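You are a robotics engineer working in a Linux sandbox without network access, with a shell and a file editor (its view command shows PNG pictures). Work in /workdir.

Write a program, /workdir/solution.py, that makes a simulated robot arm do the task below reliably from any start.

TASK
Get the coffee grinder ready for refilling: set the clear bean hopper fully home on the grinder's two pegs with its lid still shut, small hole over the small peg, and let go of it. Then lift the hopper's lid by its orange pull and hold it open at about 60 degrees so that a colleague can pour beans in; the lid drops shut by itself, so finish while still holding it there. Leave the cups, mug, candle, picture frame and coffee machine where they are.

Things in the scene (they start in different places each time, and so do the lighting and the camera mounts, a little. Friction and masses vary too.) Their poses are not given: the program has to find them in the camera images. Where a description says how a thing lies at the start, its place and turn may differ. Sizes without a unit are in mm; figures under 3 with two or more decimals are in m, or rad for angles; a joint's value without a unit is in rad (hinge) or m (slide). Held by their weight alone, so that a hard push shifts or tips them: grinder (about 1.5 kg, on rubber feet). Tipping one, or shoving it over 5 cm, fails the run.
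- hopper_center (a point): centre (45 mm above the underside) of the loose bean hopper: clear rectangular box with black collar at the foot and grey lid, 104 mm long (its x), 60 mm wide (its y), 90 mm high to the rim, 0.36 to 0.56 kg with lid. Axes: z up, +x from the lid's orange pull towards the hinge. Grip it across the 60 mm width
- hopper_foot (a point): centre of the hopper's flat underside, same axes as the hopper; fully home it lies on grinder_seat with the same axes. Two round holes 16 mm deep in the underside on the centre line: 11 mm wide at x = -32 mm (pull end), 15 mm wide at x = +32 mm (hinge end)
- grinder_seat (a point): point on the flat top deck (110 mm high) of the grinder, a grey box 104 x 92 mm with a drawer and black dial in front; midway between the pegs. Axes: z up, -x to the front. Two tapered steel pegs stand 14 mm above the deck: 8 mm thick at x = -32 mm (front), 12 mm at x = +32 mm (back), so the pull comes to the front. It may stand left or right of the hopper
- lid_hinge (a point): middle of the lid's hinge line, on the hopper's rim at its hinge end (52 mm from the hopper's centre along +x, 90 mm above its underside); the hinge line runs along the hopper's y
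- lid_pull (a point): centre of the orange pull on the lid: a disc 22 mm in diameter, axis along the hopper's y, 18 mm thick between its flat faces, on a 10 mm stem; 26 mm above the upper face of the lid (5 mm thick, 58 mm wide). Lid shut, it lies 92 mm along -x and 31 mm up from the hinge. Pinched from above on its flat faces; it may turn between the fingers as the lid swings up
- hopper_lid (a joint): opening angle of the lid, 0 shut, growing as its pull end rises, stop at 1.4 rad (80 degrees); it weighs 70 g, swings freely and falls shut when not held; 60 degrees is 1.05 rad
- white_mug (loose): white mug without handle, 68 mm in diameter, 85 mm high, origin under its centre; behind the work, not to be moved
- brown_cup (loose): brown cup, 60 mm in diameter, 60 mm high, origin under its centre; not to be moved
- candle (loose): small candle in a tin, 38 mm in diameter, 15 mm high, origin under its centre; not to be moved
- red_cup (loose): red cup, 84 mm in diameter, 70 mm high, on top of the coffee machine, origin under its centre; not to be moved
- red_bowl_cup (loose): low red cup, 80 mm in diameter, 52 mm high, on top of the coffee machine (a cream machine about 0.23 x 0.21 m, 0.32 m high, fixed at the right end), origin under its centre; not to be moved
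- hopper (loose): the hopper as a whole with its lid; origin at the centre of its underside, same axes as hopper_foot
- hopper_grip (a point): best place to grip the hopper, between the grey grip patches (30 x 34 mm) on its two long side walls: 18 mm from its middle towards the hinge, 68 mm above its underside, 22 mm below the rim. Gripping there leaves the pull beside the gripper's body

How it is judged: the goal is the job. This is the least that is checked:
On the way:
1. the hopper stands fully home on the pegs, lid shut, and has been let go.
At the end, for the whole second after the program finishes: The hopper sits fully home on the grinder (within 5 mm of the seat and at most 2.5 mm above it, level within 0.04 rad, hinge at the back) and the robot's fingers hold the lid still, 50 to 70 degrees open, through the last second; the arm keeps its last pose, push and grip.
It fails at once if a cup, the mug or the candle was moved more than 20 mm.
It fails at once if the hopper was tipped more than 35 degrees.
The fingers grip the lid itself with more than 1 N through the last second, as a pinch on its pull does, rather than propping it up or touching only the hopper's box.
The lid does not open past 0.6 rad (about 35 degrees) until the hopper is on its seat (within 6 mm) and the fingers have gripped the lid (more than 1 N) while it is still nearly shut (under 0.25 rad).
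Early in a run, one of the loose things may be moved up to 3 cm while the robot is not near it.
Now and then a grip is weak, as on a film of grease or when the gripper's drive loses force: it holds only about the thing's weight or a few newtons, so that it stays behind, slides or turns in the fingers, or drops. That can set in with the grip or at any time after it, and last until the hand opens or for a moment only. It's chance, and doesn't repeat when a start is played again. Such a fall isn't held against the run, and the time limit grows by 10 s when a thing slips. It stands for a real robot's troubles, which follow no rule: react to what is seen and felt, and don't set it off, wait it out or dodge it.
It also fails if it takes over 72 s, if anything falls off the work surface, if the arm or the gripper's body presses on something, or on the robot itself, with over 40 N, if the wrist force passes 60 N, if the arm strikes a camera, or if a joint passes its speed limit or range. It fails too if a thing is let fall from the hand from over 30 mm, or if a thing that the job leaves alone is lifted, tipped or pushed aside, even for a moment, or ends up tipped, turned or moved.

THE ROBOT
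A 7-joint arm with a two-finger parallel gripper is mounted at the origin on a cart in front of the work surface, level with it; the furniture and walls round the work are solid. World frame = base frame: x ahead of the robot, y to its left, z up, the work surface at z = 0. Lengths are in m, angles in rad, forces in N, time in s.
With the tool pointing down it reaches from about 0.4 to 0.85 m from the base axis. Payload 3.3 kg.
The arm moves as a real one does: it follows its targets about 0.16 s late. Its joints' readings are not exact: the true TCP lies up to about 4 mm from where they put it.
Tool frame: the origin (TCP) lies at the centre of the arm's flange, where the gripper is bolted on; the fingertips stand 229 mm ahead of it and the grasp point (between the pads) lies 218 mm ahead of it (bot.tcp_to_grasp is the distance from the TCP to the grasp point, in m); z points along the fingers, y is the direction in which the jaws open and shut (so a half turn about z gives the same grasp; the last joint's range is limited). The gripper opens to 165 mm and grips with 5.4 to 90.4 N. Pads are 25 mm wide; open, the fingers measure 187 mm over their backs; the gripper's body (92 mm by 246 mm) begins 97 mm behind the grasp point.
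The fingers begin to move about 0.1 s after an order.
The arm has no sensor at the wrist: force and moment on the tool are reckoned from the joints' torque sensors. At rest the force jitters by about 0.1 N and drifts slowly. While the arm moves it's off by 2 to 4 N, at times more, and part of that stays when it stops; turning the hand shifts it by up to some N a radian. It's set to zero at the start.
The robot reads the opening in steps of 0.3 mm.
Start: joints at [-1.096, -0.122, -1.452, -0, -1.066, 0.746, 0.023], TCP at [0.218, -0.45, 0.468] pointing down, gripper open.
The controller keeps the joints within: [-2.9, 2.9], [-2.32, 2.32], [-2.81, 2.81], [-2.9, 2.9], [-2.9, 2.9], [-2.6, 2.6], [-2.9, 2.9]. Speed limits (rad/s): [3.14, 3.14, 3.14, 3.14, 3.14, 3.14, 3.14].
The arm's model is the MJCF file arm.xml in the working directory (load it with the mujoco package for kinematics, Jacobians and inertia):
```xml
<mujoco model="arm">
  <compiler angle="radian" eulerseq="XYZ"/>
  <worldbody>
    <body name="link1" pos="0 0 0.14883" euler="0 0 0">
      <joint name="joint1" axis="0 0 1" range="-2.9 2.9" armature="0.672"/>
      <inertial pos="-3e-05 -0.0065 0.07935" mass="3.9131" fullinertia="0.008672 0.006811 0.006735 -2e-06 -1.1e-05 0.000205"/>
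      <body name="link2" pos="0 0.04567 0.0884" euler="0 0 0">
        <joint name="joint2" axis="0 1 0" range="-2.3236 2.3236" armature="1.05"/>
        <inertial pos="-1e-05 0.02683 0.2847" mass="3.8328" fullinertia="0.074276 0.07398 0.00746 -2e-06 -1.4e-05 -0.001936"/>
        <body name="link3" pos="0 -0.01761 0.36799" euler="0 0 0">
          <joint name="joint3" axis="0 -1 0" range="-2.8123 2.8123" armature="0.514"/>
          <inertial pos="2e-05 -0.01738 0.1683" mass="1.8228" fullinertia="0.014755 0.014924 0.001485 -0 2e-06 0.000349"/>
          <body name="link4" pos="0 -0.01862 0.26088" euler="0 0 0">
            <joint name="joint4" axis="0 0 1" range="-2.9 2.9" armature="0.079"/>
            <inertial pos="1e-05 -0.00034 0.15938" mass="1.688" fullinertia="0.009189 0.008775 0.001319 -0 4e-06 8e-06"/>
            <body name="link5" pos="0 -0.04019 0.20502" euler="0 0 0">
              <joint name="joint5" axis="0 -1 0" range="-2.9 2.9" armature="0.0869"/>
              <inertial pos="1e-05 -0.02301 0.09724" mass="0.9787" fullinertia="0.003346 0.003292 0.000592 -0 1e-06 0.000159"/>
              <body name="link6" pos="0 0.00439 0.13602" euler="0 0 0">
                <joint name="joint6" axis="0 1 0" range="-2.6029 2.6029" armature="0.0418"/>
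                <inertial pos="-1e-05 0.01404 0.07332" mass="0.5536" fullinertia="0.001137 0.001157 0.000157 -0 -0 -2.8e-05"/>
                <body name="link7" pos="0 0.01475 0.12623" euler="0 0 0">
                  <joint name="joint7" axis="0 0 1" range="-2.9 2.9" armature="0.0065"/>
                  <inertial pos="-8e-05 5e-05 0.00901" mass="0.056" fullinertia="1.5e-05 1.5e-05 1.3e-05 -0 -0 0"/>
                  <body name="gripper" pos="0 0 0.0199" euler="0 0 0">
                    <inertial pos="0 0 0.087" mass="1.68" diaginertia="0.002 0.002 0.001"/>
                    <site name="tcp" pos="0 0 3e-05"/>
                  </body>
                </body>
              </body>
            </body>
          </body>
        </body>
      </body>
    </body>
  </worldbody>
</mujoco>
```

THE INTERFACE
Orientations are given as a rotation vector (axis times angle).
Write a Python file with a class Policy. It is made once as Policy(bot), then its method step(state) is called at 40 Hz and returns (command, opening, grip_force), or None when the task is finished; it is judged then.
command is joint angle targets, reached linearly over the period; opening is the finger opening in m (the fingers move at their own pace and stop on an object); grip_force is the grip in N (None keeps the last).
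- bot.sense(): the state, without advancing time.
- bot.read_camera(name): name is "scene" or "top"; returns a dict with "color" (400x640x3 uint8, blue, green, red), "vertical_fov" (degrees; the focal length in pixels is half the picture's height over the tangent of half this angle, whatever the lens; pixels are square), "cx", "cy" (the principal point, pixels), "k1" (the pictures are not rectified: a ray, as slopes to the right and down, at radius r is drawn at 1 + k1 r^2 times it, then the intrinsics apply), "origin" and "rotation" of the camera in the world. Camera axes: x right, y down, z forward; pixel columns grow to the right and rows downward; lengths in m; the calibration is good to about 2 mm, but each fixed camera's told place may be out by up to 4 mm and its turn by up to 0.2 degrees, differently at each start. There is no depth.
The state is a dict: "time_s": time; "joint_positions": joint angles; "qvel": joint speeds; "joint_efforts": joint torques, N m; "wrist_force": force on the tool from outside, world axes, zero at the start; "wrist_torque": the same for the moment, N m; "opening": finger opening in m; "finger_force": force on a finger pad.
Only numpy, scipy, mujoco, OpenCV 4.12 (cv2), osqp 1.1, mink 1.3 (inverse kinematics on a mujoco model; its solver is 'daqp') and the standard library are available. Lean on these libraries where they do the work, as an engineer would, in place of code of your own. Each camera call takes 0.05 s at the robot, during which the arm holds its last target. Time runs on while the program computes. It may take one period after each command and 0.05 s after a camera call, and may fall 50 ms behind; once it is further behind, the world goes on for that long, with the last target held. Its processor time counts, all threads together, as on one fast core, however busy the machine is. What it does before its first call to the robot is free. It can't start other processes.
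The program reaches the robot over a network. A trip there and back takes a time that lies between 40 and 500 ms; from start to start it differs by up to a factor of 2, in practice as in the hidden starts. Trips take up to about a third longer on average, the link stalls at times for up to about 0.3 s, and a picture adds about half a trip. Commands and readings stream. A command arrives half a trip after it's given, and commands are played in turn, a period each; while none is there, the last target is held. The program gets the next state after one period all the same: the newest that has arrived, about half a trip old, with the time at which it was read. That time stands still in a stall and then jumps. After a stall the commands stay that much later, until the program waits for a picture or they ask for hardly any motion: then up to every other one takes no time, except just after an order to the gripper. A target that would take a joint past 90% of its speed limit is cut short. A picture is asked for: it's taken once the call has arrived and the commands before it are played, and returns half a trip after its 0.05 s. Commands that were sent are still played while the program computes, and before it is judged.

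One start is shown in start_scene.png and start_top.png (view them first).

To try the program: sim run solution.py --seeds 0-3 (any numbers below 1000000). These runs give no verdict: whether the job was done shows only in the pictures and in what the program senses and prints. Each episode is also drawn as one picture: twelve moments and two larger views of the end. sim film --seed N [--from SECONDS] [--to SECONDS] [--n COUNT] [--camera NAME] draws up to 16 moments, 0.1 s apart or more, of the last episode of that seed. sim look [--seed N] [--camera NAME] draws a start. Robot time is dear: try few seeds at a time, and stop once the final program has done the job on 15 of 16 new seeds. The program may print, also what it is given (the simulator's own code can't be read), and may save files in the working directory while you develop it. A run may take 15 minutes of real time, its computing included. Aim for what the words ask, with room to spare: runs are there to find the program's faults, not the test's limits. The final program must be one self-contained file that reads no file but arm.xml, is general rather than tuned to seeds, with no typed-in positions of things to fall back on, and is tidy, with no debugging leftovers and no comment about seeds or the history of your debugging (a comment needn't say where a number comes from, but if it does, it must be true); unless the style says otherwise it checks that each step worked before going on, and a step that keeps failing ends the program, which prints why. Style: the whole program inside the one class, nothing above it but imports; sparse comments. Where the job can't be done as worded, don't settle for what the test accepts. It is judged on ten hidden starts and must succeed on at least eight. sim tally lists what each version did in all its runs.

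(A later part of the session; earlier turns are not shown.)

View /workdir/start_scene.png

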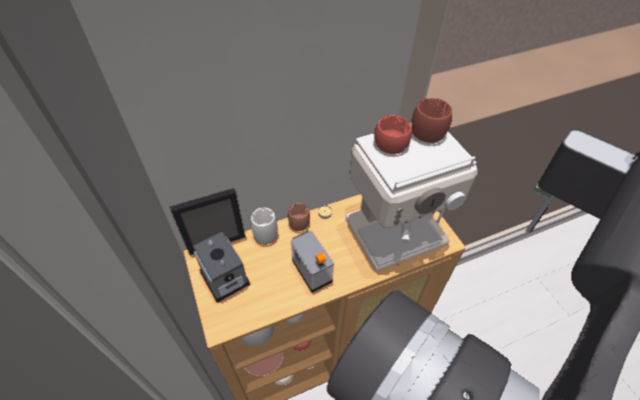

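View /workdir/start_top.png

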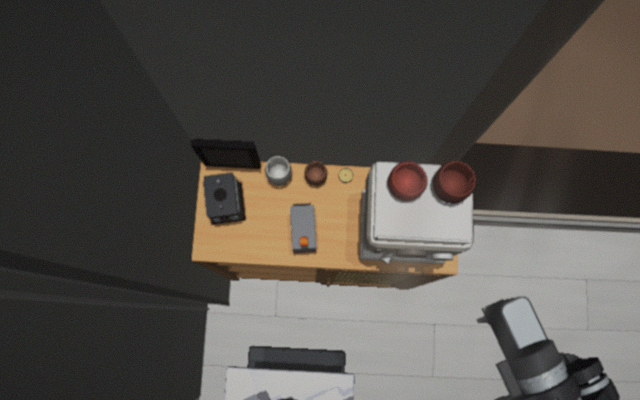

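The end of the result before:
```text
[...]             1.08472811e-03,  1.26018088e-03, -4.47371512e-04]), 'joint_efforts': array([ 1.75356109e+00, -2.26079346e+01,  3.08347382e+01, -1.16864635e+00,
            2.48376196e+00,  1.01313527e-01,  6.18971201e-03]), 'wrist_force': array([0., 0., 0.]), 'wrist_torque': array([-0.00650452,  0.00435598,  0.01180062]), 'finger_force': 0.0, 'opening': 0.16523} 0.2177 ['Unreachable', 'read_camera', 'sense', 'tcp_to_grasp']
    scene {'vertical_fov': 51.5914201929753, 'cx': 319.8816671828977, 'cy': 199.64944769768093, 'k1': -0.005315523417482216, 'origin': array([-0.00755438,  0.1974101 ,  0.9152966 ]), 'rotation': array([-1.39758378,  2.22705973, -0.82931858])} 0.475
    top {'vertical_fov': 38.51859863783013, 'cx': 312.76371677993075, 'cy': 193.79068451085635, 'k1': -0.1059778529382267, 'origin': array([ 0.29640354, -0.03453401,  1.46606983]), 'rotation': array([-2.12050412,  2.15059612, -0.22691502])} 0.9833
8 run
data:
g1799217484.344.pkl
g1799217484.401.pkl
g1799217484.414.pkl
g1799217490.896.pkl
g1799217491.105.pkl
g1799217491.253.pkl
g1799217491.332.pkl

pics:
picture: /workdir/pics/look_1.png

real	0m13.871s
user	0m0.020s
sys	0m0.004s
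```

```bash
cd /workdir; cat > v.py <<'E'
import pickle,glob,cv2,numpy as np
fs=sorted(glob.glob('data/g*.pkl'))
T=[];S=[]
for f in fs:
    d=pickle.load(open(f,'rb'))
    a=np.mean([x['color'] for x in d['top']],0).astype(np.uint8)
    T.append(cv2.resize(a[125:285,170:400],None,fx=3,fy=3,interpolation=cv2.INTER_CUBIC))
    a=np.mean([x['color'] for x in d['scene']],0).astype(np.uint8)
    S.append(cv2.resize(a[170:330,160:390],None,fx=3,fy=3,interpolation=cv2.INTER_CUBIC))
    print(d['top'][0]['origin'], np.std(d['top'][0]['color'].astype(float)-d['top'][1]['color'])/1.41,np.std(d['scene'][0]['color'].astype(float)-d['scene'][1]['color'])/1.41)
cv2.imwrite('a.png',np.vstack([np.hstack([T[i],S[i]]) for i in range(4)]))
cv2.imwrite('b.png',np.vstack([np.hstack([T[i],S[i]]) for i in range(4,7)]))
E
python v.py
```

View /workdir/a.png

View /workdir/b.png

View /workdir/pics/look_1.png

```text
[ 0.29458076 -0.04451663  1.46986648] 2.667629707333369 0.54254782562313
[ 0.2790994  -0.05108473  1.49650095] 2.640060299511499 0.5379597743634073
[ 0.29233098 -0.03307106  1.47276225] 2.6310204306511262 0.5951658701132502
[ 0.27015149 -0.04547263  1.49675892] 2.665354339792355 0.5408016355941647
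[ 0.27881592 -0.06469553  1.49622643] 2.731908485179405 0.508391995712691
[ 0.29636069 -0.04601953  1.46733835] 2.626218790495993 0.5203566835697598
[ 0.29640354 -0.03453401  1.46606983] 2.7893780304081224 0.5024315989359124
```

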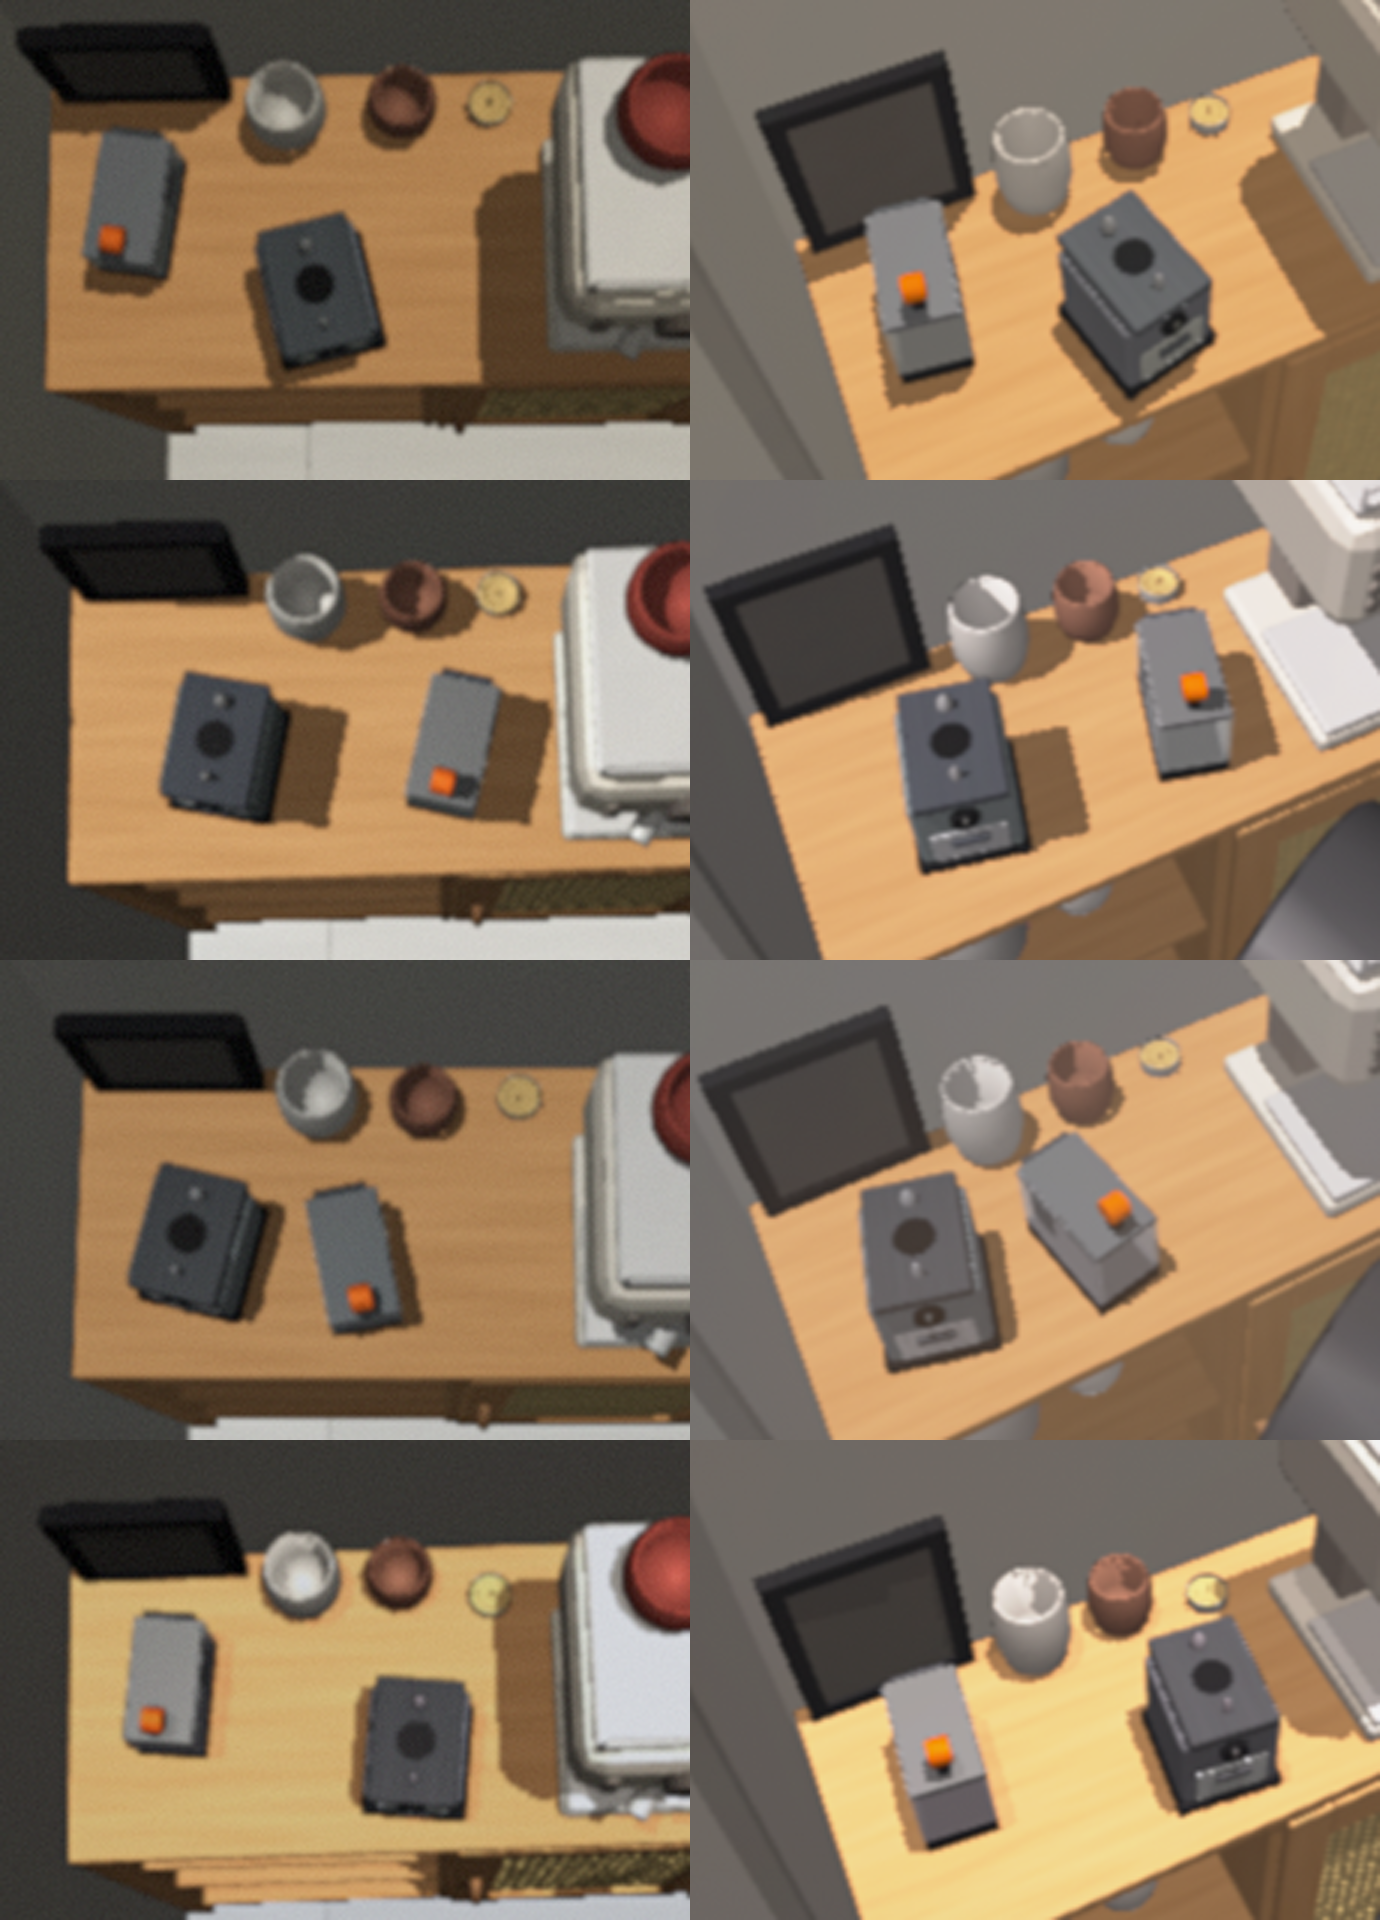

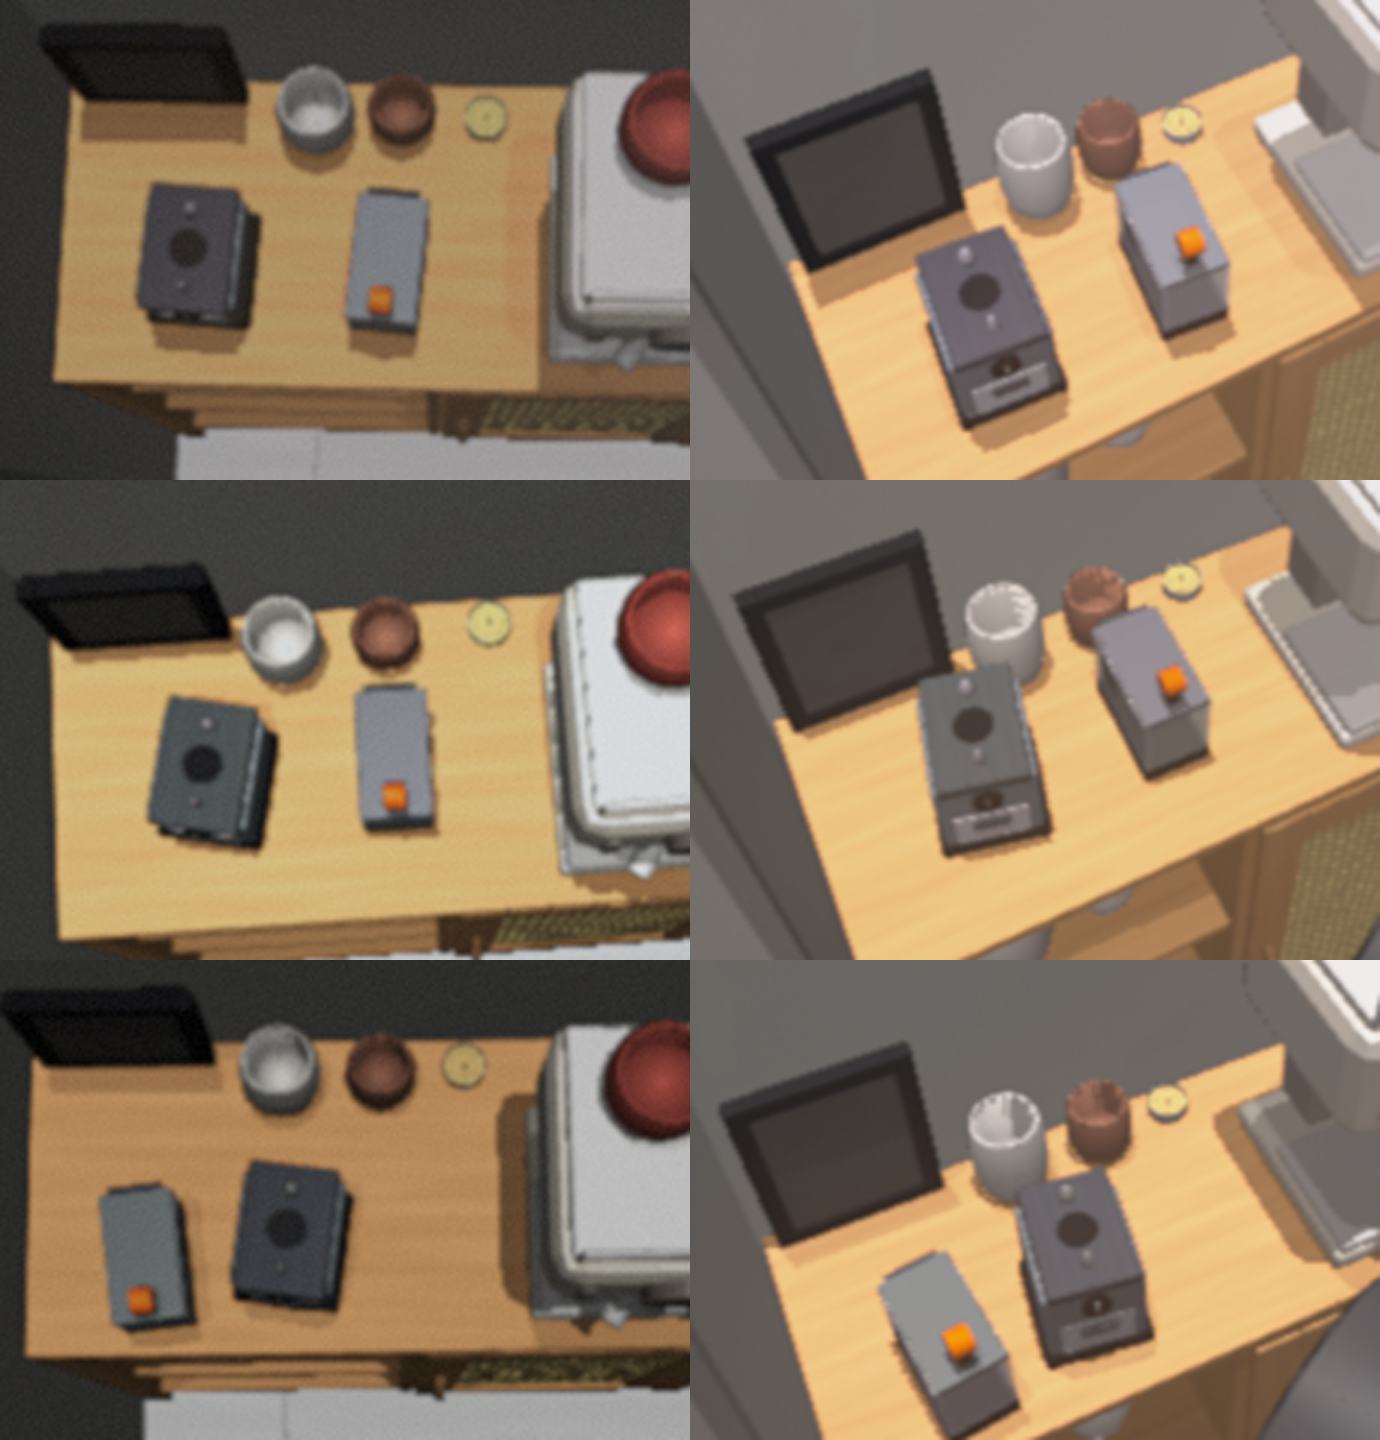

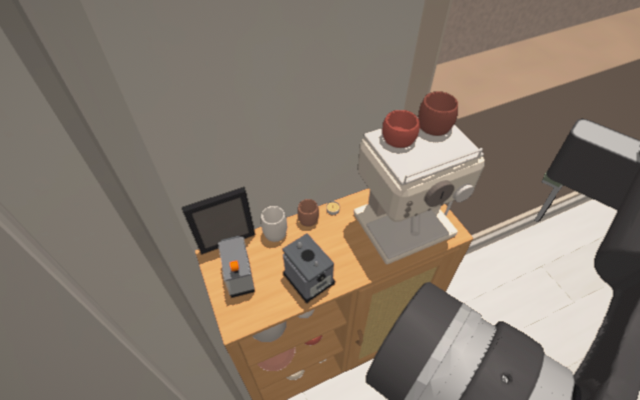

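```bash
cd /workdir; cat > u.py <<'E'
import pickle,glob,cv2,numpy as np
from scipy.spatial.transform import Rotation as Rot
def proj(c,P):
    R=Rot.from_rotvec(c['rotation']).as_matrix()
    p=(np.asarray(P,float)-c['origin'])@R
    s=p[...,:2]/p[...,2:]
    s=s*(1+c['k1']*(s**2).sum(-1,keepdims=True))
    f=200/np.tan(np.radians(c['vertical_fov'])/2)
    return s*f+[c['cx'],c['cy']]
def rect(c,z,x0,x1,y0,y1,res,img=None):
    X,Y=np.meshgrid(np.arange(x1,x0,-res),np.arange(y1,y0,-res),indexing='ij')
    uv=proj(c,np.stack([X,Y,0*X+z],-1)).astype(np.float32)
    return cv2.remap(c['color'] if img is None else img,uv[...,0],uv[...,1],cv2.INTER_CUBIC)
def load():
    out=[]
    for f in sorted(glob.glob('data/g*.pkl')):
        d=pickle.load(open(f,'rb')); out.append(d)
    return out
E
cat > v.py <<'E'
from u import *
D=load(); d=D[1]
rows=[]
for z in (0,0.11,0.32):
    r=[]
    for n in ('top','scene'):
        im=rect(d[n][0],z,0.3,0.8,-0.45,0.45,0.00125)
        for x in np.arange(.3,.81,.1):
            v=int((0.8-x)/.00125); cv2.line(im,(0,v),(720,v),(0,255,0),1); cv2.putText(im,f'{x:.1f}',(0,v-2),0,.4,(0,255,255))
        for y in np.arange(-.4,.41,.1):
            v=int((0.45-y)/.00125); cv2.line(im,(v,0),(v,400),(0,255,0),1); cv2.putText(im,f'{y:.1f}',(v,10),0,.4,(0,255,255))
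        r.append(im)
    rows.append(np.hstack(r))
cv2.imwrite('a.png',np.vstack(rows))
E
python v.py
```

View /workdir/a.png

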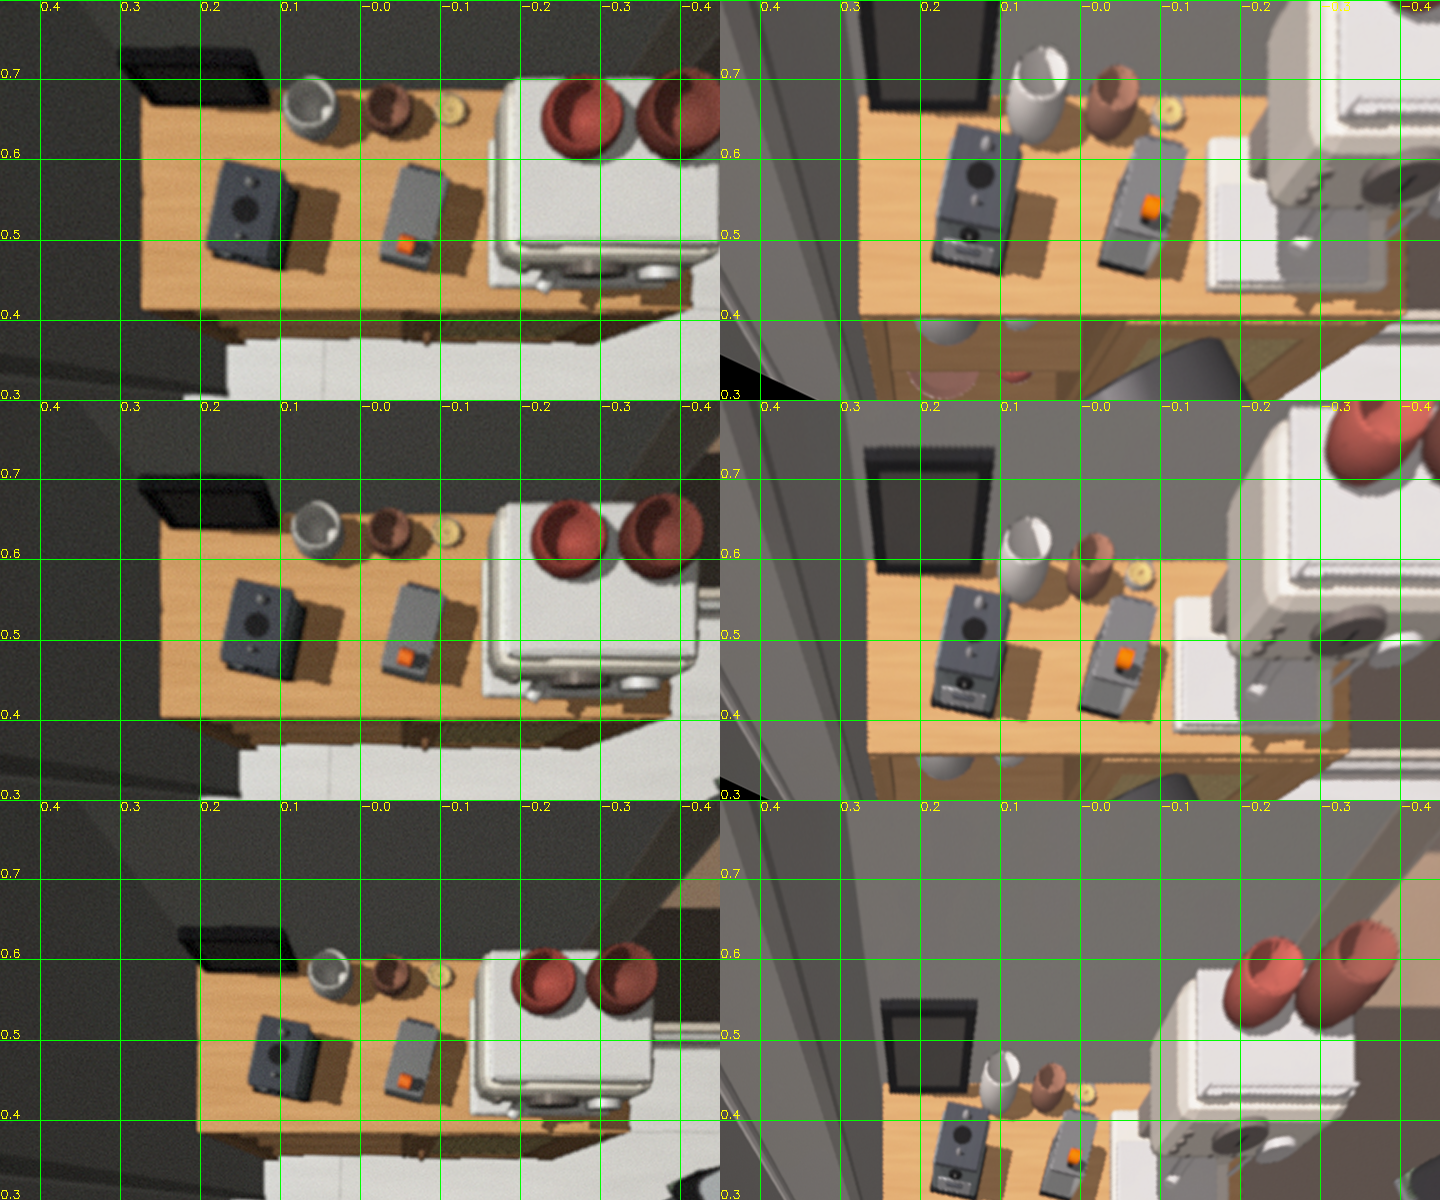

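```bash
cd /workdir; cat > v.py <<'E'
from u import *
D=load(); d=D[1]
a=np.mean([x['color'] for x in d['top']],0).astype(np.uint8)
b=np.mean([x['color'] for x in d['scene']],0).astype(np.uint8)
A=cv2.resize(a[130:290,340:500],None,fx=5,fy=5,interpolation=cv2.INTER_CUBIC)
B=cv2.resize(b[110:270,330:490],None,fx=5,fy=5,interpolation=cv2.INTER_CUBIC)
cv2.imwrite('a.png',np.hstack([A,B]))
g=lambda x:(255*(x/255.)**.6).astype(np.uint8)
cv2.imwrite('b.png',np.vstack([cv2.resize(g(a),None,fx=2,fy=2),cv2.resize(b,None,fx=2,fy=2)]))
r=[]
for d in D:
    im=np.hstack([rect(d[n][0],0,0.38,0.72,-0.25,0.32,0.00125) for n in('top','scene')])
    r.append(im)
cv2.imwrite('c.png',np.vstack(r))
E
python v.py
```

View /workdir/a.png

View /workdir/b.png

View /workdir/c.png

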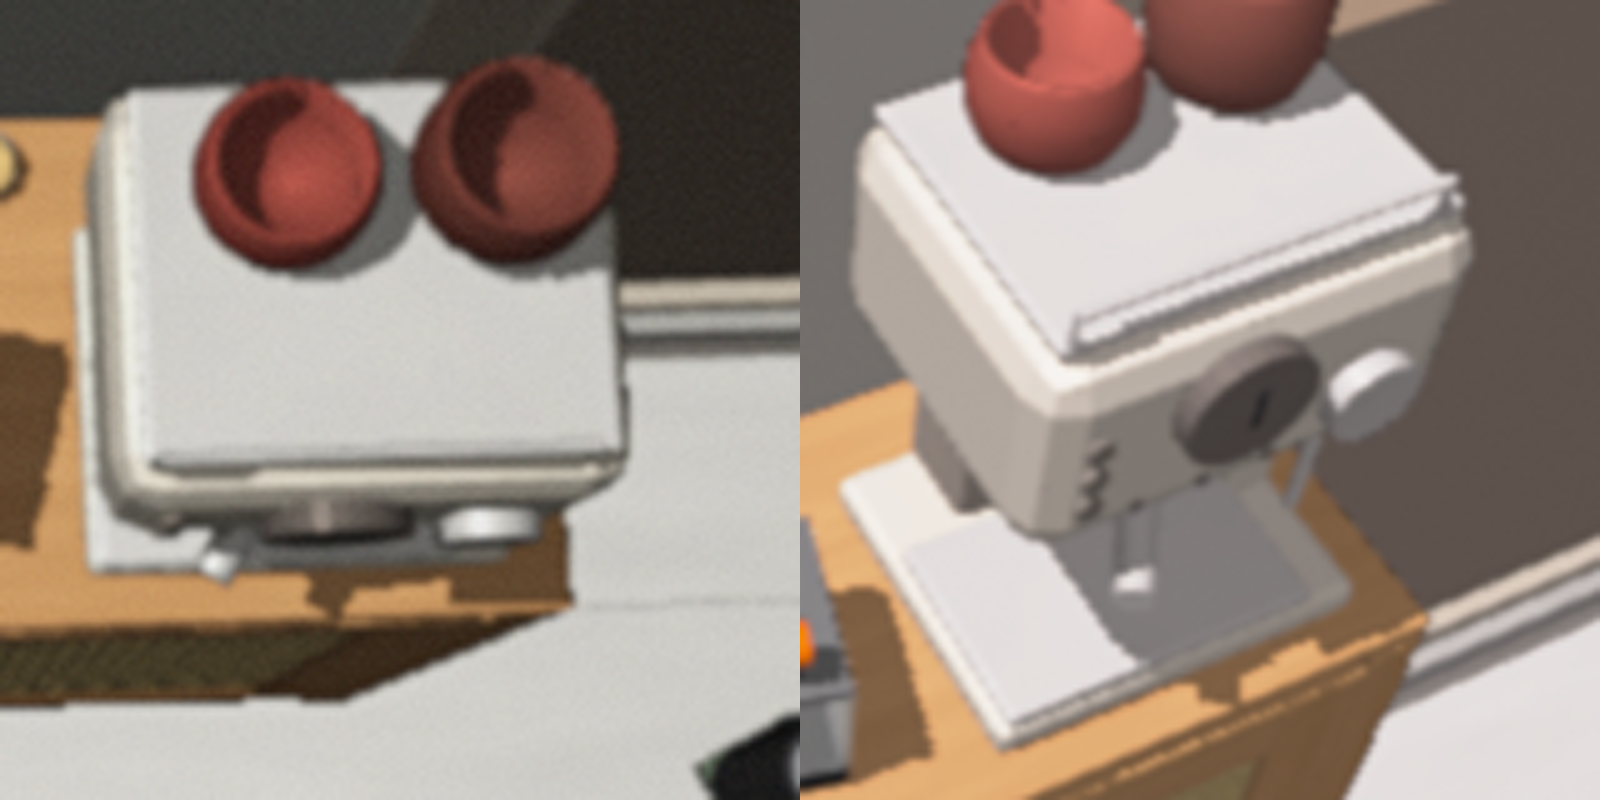

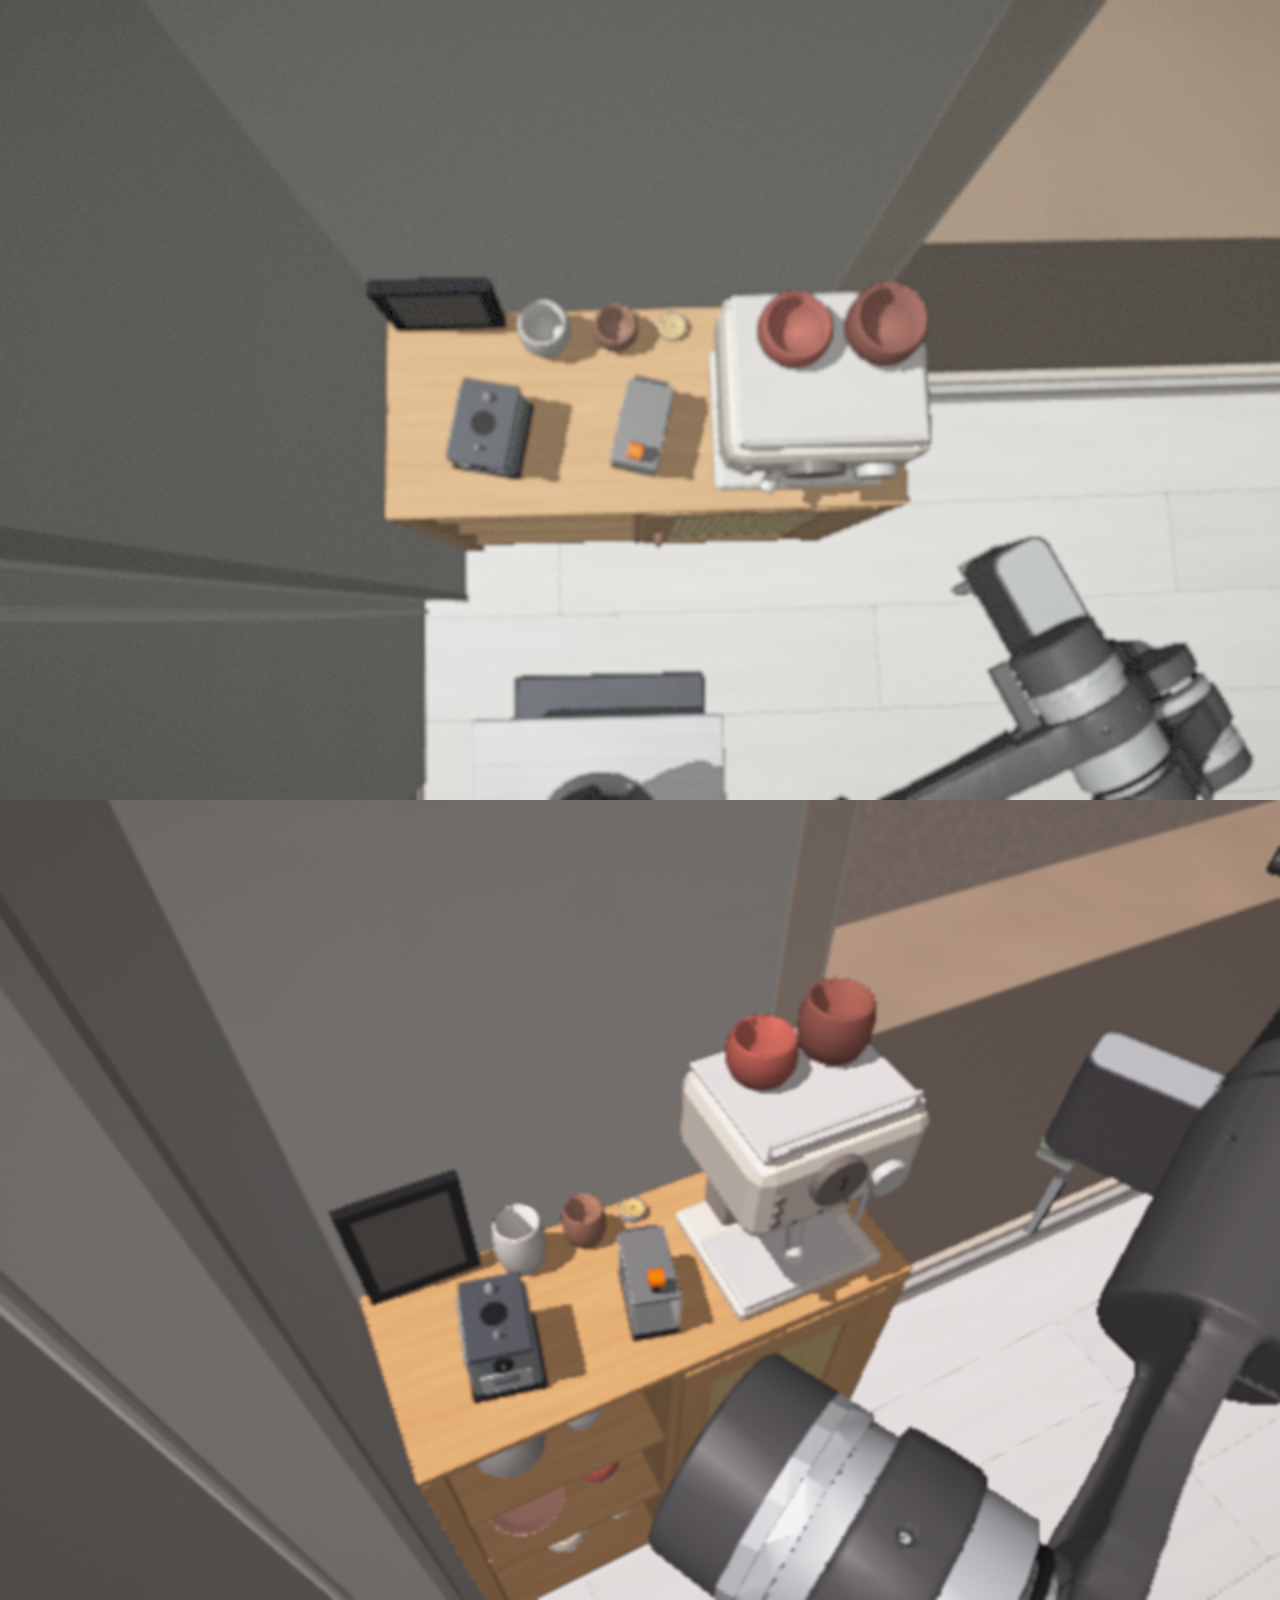

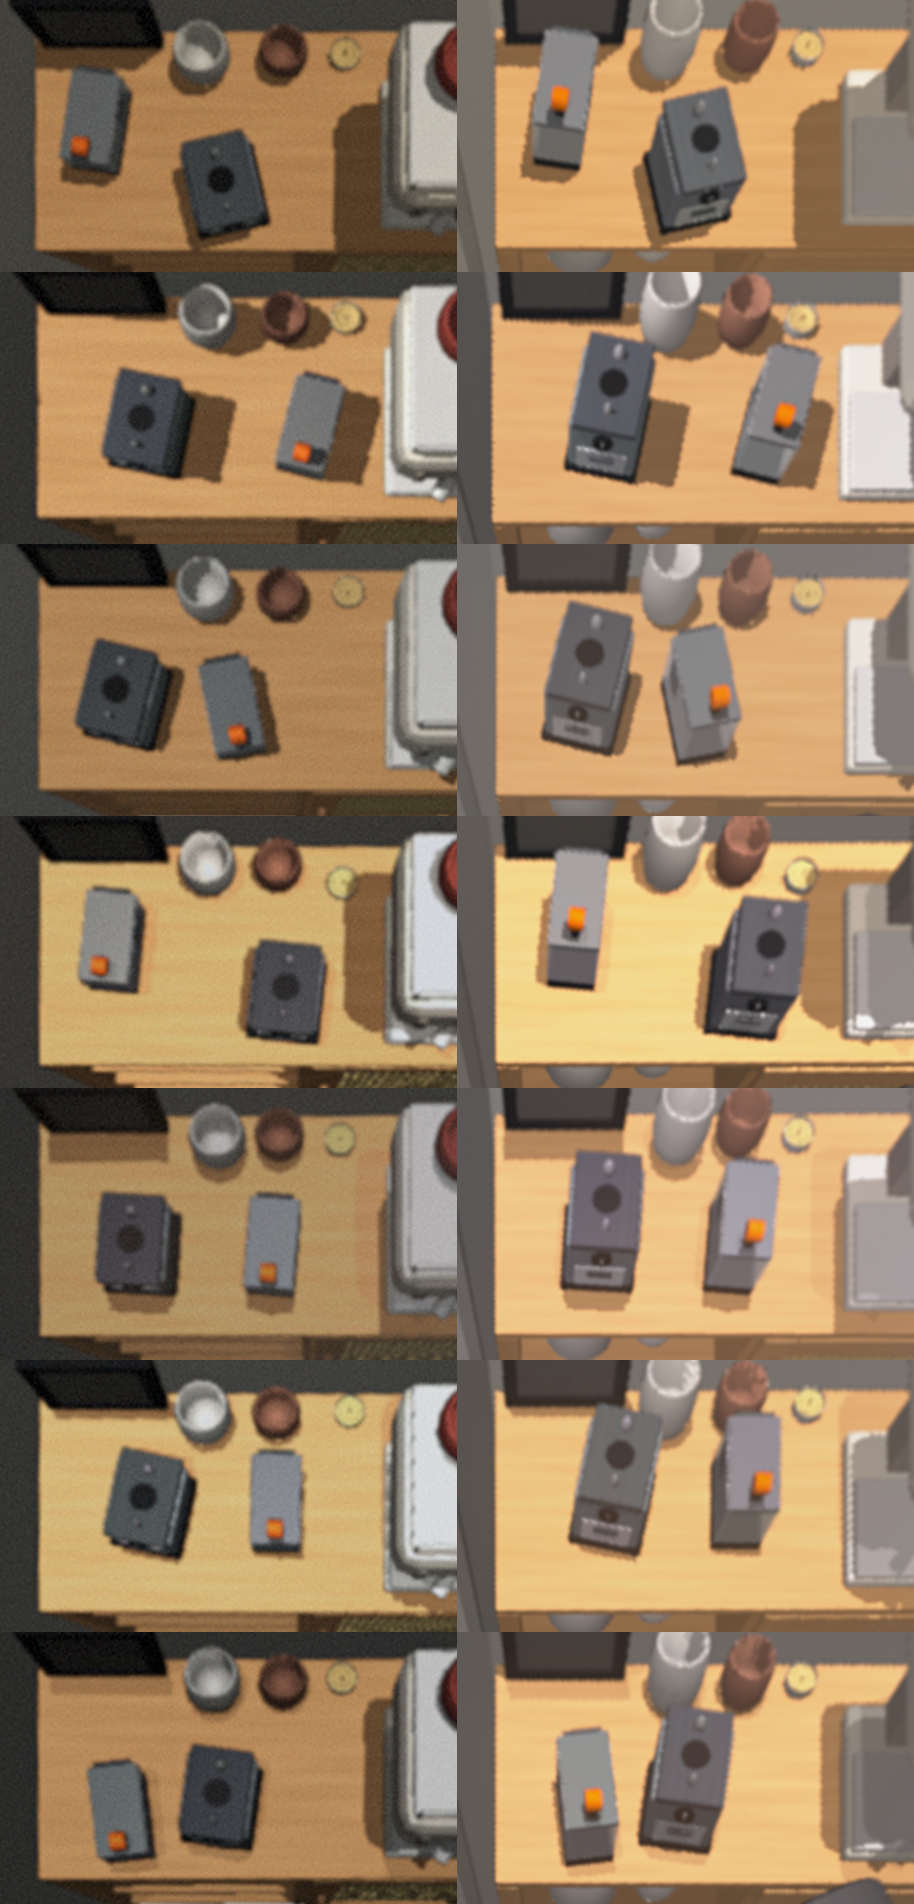

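```bash
cd /workdir; cat >> u.py <<'E'
def ray(c,uv):
    f=200/np.tan(np.radians(c['vertical_fov'])/2)
    d=(np.array(uv,float)-[c['cx'],c['cy']])/f; s=d.copy()
    for _ in range(10): s=d/(1+c['k1']*(s@s))
    v=Rot.from_rotvec(c['rotation']).as_matrix()@np.r_[s,1]
    return c['origin'],v/np.linalg.norm(v)
def tri(rs):
    A=sum(np.eye(3)-np.outer(v,v) for o,v in rs); b=sum((np.eye(3)-np.outer(v,v))@o for o,v in rs)
    p=np.linalg.solve(A,b); return p.round(4),[round(np.linalg.norm(np.cross(p-o,v)),4) for o,v in rs]
E
cat > v.py <<'E'
from u import *
D=load(); d=D[1]; T=d['top'][0]; S=d['scene'][0]
t=lambda u,v:ray(T,(340+u/5-.5,130+v/5-.5)); s=lambda u,v:ray(S,(330+(u-800)/5-.5,110+v/5-.5))
print('plate BL',tri([t(128,92),s(877,110)]))
print('plate FL',tri([t(150,475),s(1065,355)]))
print('base FL',tri([t(90,568),s(1003,742)]))
print('base BL',tri([t(76,232),s(840,485)]))
print('body lowFL',tri([t(105,490),s(1010,520)]))
print('body lowBL',tri([t(88,190),s(855,300)]))
print('body upBL',tri([t(100,130),s(858,165)]))
print('knob',tri([t(218,565),s(1133,583)]))
print('bowl',tri([t(295,165),s(1063,35)]))
t=lambda u,v:ray(T,(u/2-.5,v/2-.5)); s=lambda u,v:ray(S,(u/2-.5,(v-800)/2-.5))
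def vert(rs):
    return tri([(np.r_[o[:2],0],np.r_[v[:2],0]/np.linalg.norm(v[:2])) for o,v in rs])
print('corner',vert([t(143,0),t(360,268),s(108,800),s(330,1205)]))
print('frame TL',tri([t(368,283),s(332,1212)]),tri([t(490,279),s(456,1172)]))
for p in [(467,550),(467,598),(426,600),(426,790)]:
    o,v=t(*p); print(p,[(o+v*(z-o[2])/v[2]).round(3) for z in(-.75,-.8,-.85,-.9)])
print('cab foot',tri([t(818,540),s(850,1395)]))
for p in [(0,527),(0,558),(0,570),(0,607),(0,620)]: o,v=t(*p); print(p,[(o+v*(y-o[1])/v[1]).round(3) for y in(.28,.3,.33,.36)])
for p in [(0,895),(0,920),(0,1270),(0,1310)]: o,v=s(*p); print(p,[(o+v*(y-o[1])/v[1]).round(3) for y in(.28,.3,.33,.36)])
E
python v.py
```

```text
plate BL (array([ 0.6212, -0.1666,  0.2844]), [np.float64(0.0005), np.float64(0.0005)])
plate FL (array([ 0.4516, -0.1664,  0.2889]), [np.float64(0.001), np.float64(0.001)])
base FL (array([ 0.4436, -0.1623, -0.004 ]), [np.float64(0.0011), np.float64(0.0011)])
base BL (array([ 0.6246, -0.161 ,  0.002 ]), [np.float64(0.0004), np.float64(0.0004)])
body lowFL (array([ 0.4612, -0.1577,  0.1695]), [np.float64(0.0005), np.float64(0.0005)])
body lowBL (array([ 0.6048, -0.1538,  0.178 ]), [np.float64(0.0015), np.float64(0.0015)])
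body upBL (array([ 0.6107, -0.154 ,  0.2638]), [np.float64(0.001), np.float64(0.001)])
knob (array([ 0.4301, -0.2131,  0.1251]), [np.float64(0.0008), np.float64(0.0008)])
bowl (array([ 0.5714, -0.2284,  0.3439]), [np.float64(0.0002), np.float64(0.0002)])
corner (array([0.6987, 0.2711, 0.    ]), [np.float64(0.0022), np.float64(0.0027), np.float64(0.0096), np.float64(0.0092)])
frame TL (array([0.6853, 0.2619, 0.1699]), [np.float64(0.0001), np.float64(0.0001)]) (array([0.6864, 0.1133, 0.1655]), [np.float64(0.0004), np.float64(0.0004)])
(467, 550) [array([ 0.417,  0.275, -0.75 ]), array([ 0.42 ,  0.283, -0.8  ]), array([ 0.423,  0.29 , -0.85 ]), array([ 0.426,  0.297, -0.9  ])]
(467, 598) [array([ 0.324,  0.276, -0.75 ]), array([ 0.325,  0.283, -0.8  ]), array([ 0.326,  0.29 , -0.85 ]), array([ 0.327,  0.298, -0.9  ])]
(426, 600) [array([ 0.322,  0.356, -0.75 ]), array([ 0.323,  0.365, -0.8  ]), array([ 0.324,  0.374, -0.85 ]), array([ 0.325,  0.383, -0.9  ])]
(426, 790) [array([-0.037,  0.358, -0.75 ]), array([-0.044,  0.367, -0.8  ]), array([-0.051,  0.376, -0.85 ]), array([-0.059,  0.385, -0.9  ])]
cab foot (array([ 0.3799, -0.3404, -0.2679]), [np.float64(0.0093), np.float64(0.0093)])
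(0, 527) [array([0.331, 0.28 , 0.919]), array([0.334, 0.3  , 0.884]), array([0.339, 0.33 , 0.831]), array([0.344, 0.36 , 0.779])]
(0, 558) [array([0.315, 0.28 , 0.917]), array([0.317, 0.3  , 0.882]), array([0.32 , 0.33 , 0.829]), array([0.324, 0.36 , 0.777])]
(0, 570) [array([0.309, 0.28 , 0.916]), array([0.311, 0.3  , 0.881]), array([0.313, 0.33 , 0.829]), array([0.316, 0.36 , 0.776])]
(0, 607) [array([0.29 , 0.28 , 0.914]), array([0.29 , 0.3  , 0.879]), array([0.291, 0.33 , 0.826]), array([0.292, 0.36 , 0.774])]
(0, 620) [array([0.283, 0.28 , 0.914]), array([0.283, 0.3  , 0.878]), array([0.284, 0.33 , 0.826]), array([0.284, 0.36 , 0.773])]
(0, 895) [array([0.336, 0.28 , 0.769]), array([0.41 , 0.3  , 0.733]), array([0.522, 0.33 , 0.68 ]), array([0.634, 0.36 , 0.627])]
(0, 920) [array([0.319, 0.28 , 0.768]), array([0.39 , 0.3  , 0.733]), array([0.496, 0.33 , 0.68 ]), array([0.603, 0.36 , 0.626])]
(0, 1270) [array([0.164, 0.28 , 0.766]), array([0.2 , 0.3 , 0.73]), array([0.254, 0.33 , 0.676]), array([0.308, 0.36 , 0.622])]
(0, 1310) [array([0.152, 0.28 , 0.766]), array([0.185, 0.3  , 0.73 ]), array([0.236, 0.33 , 0.676]), array([0.286, 0.36 , 0.621])]
```

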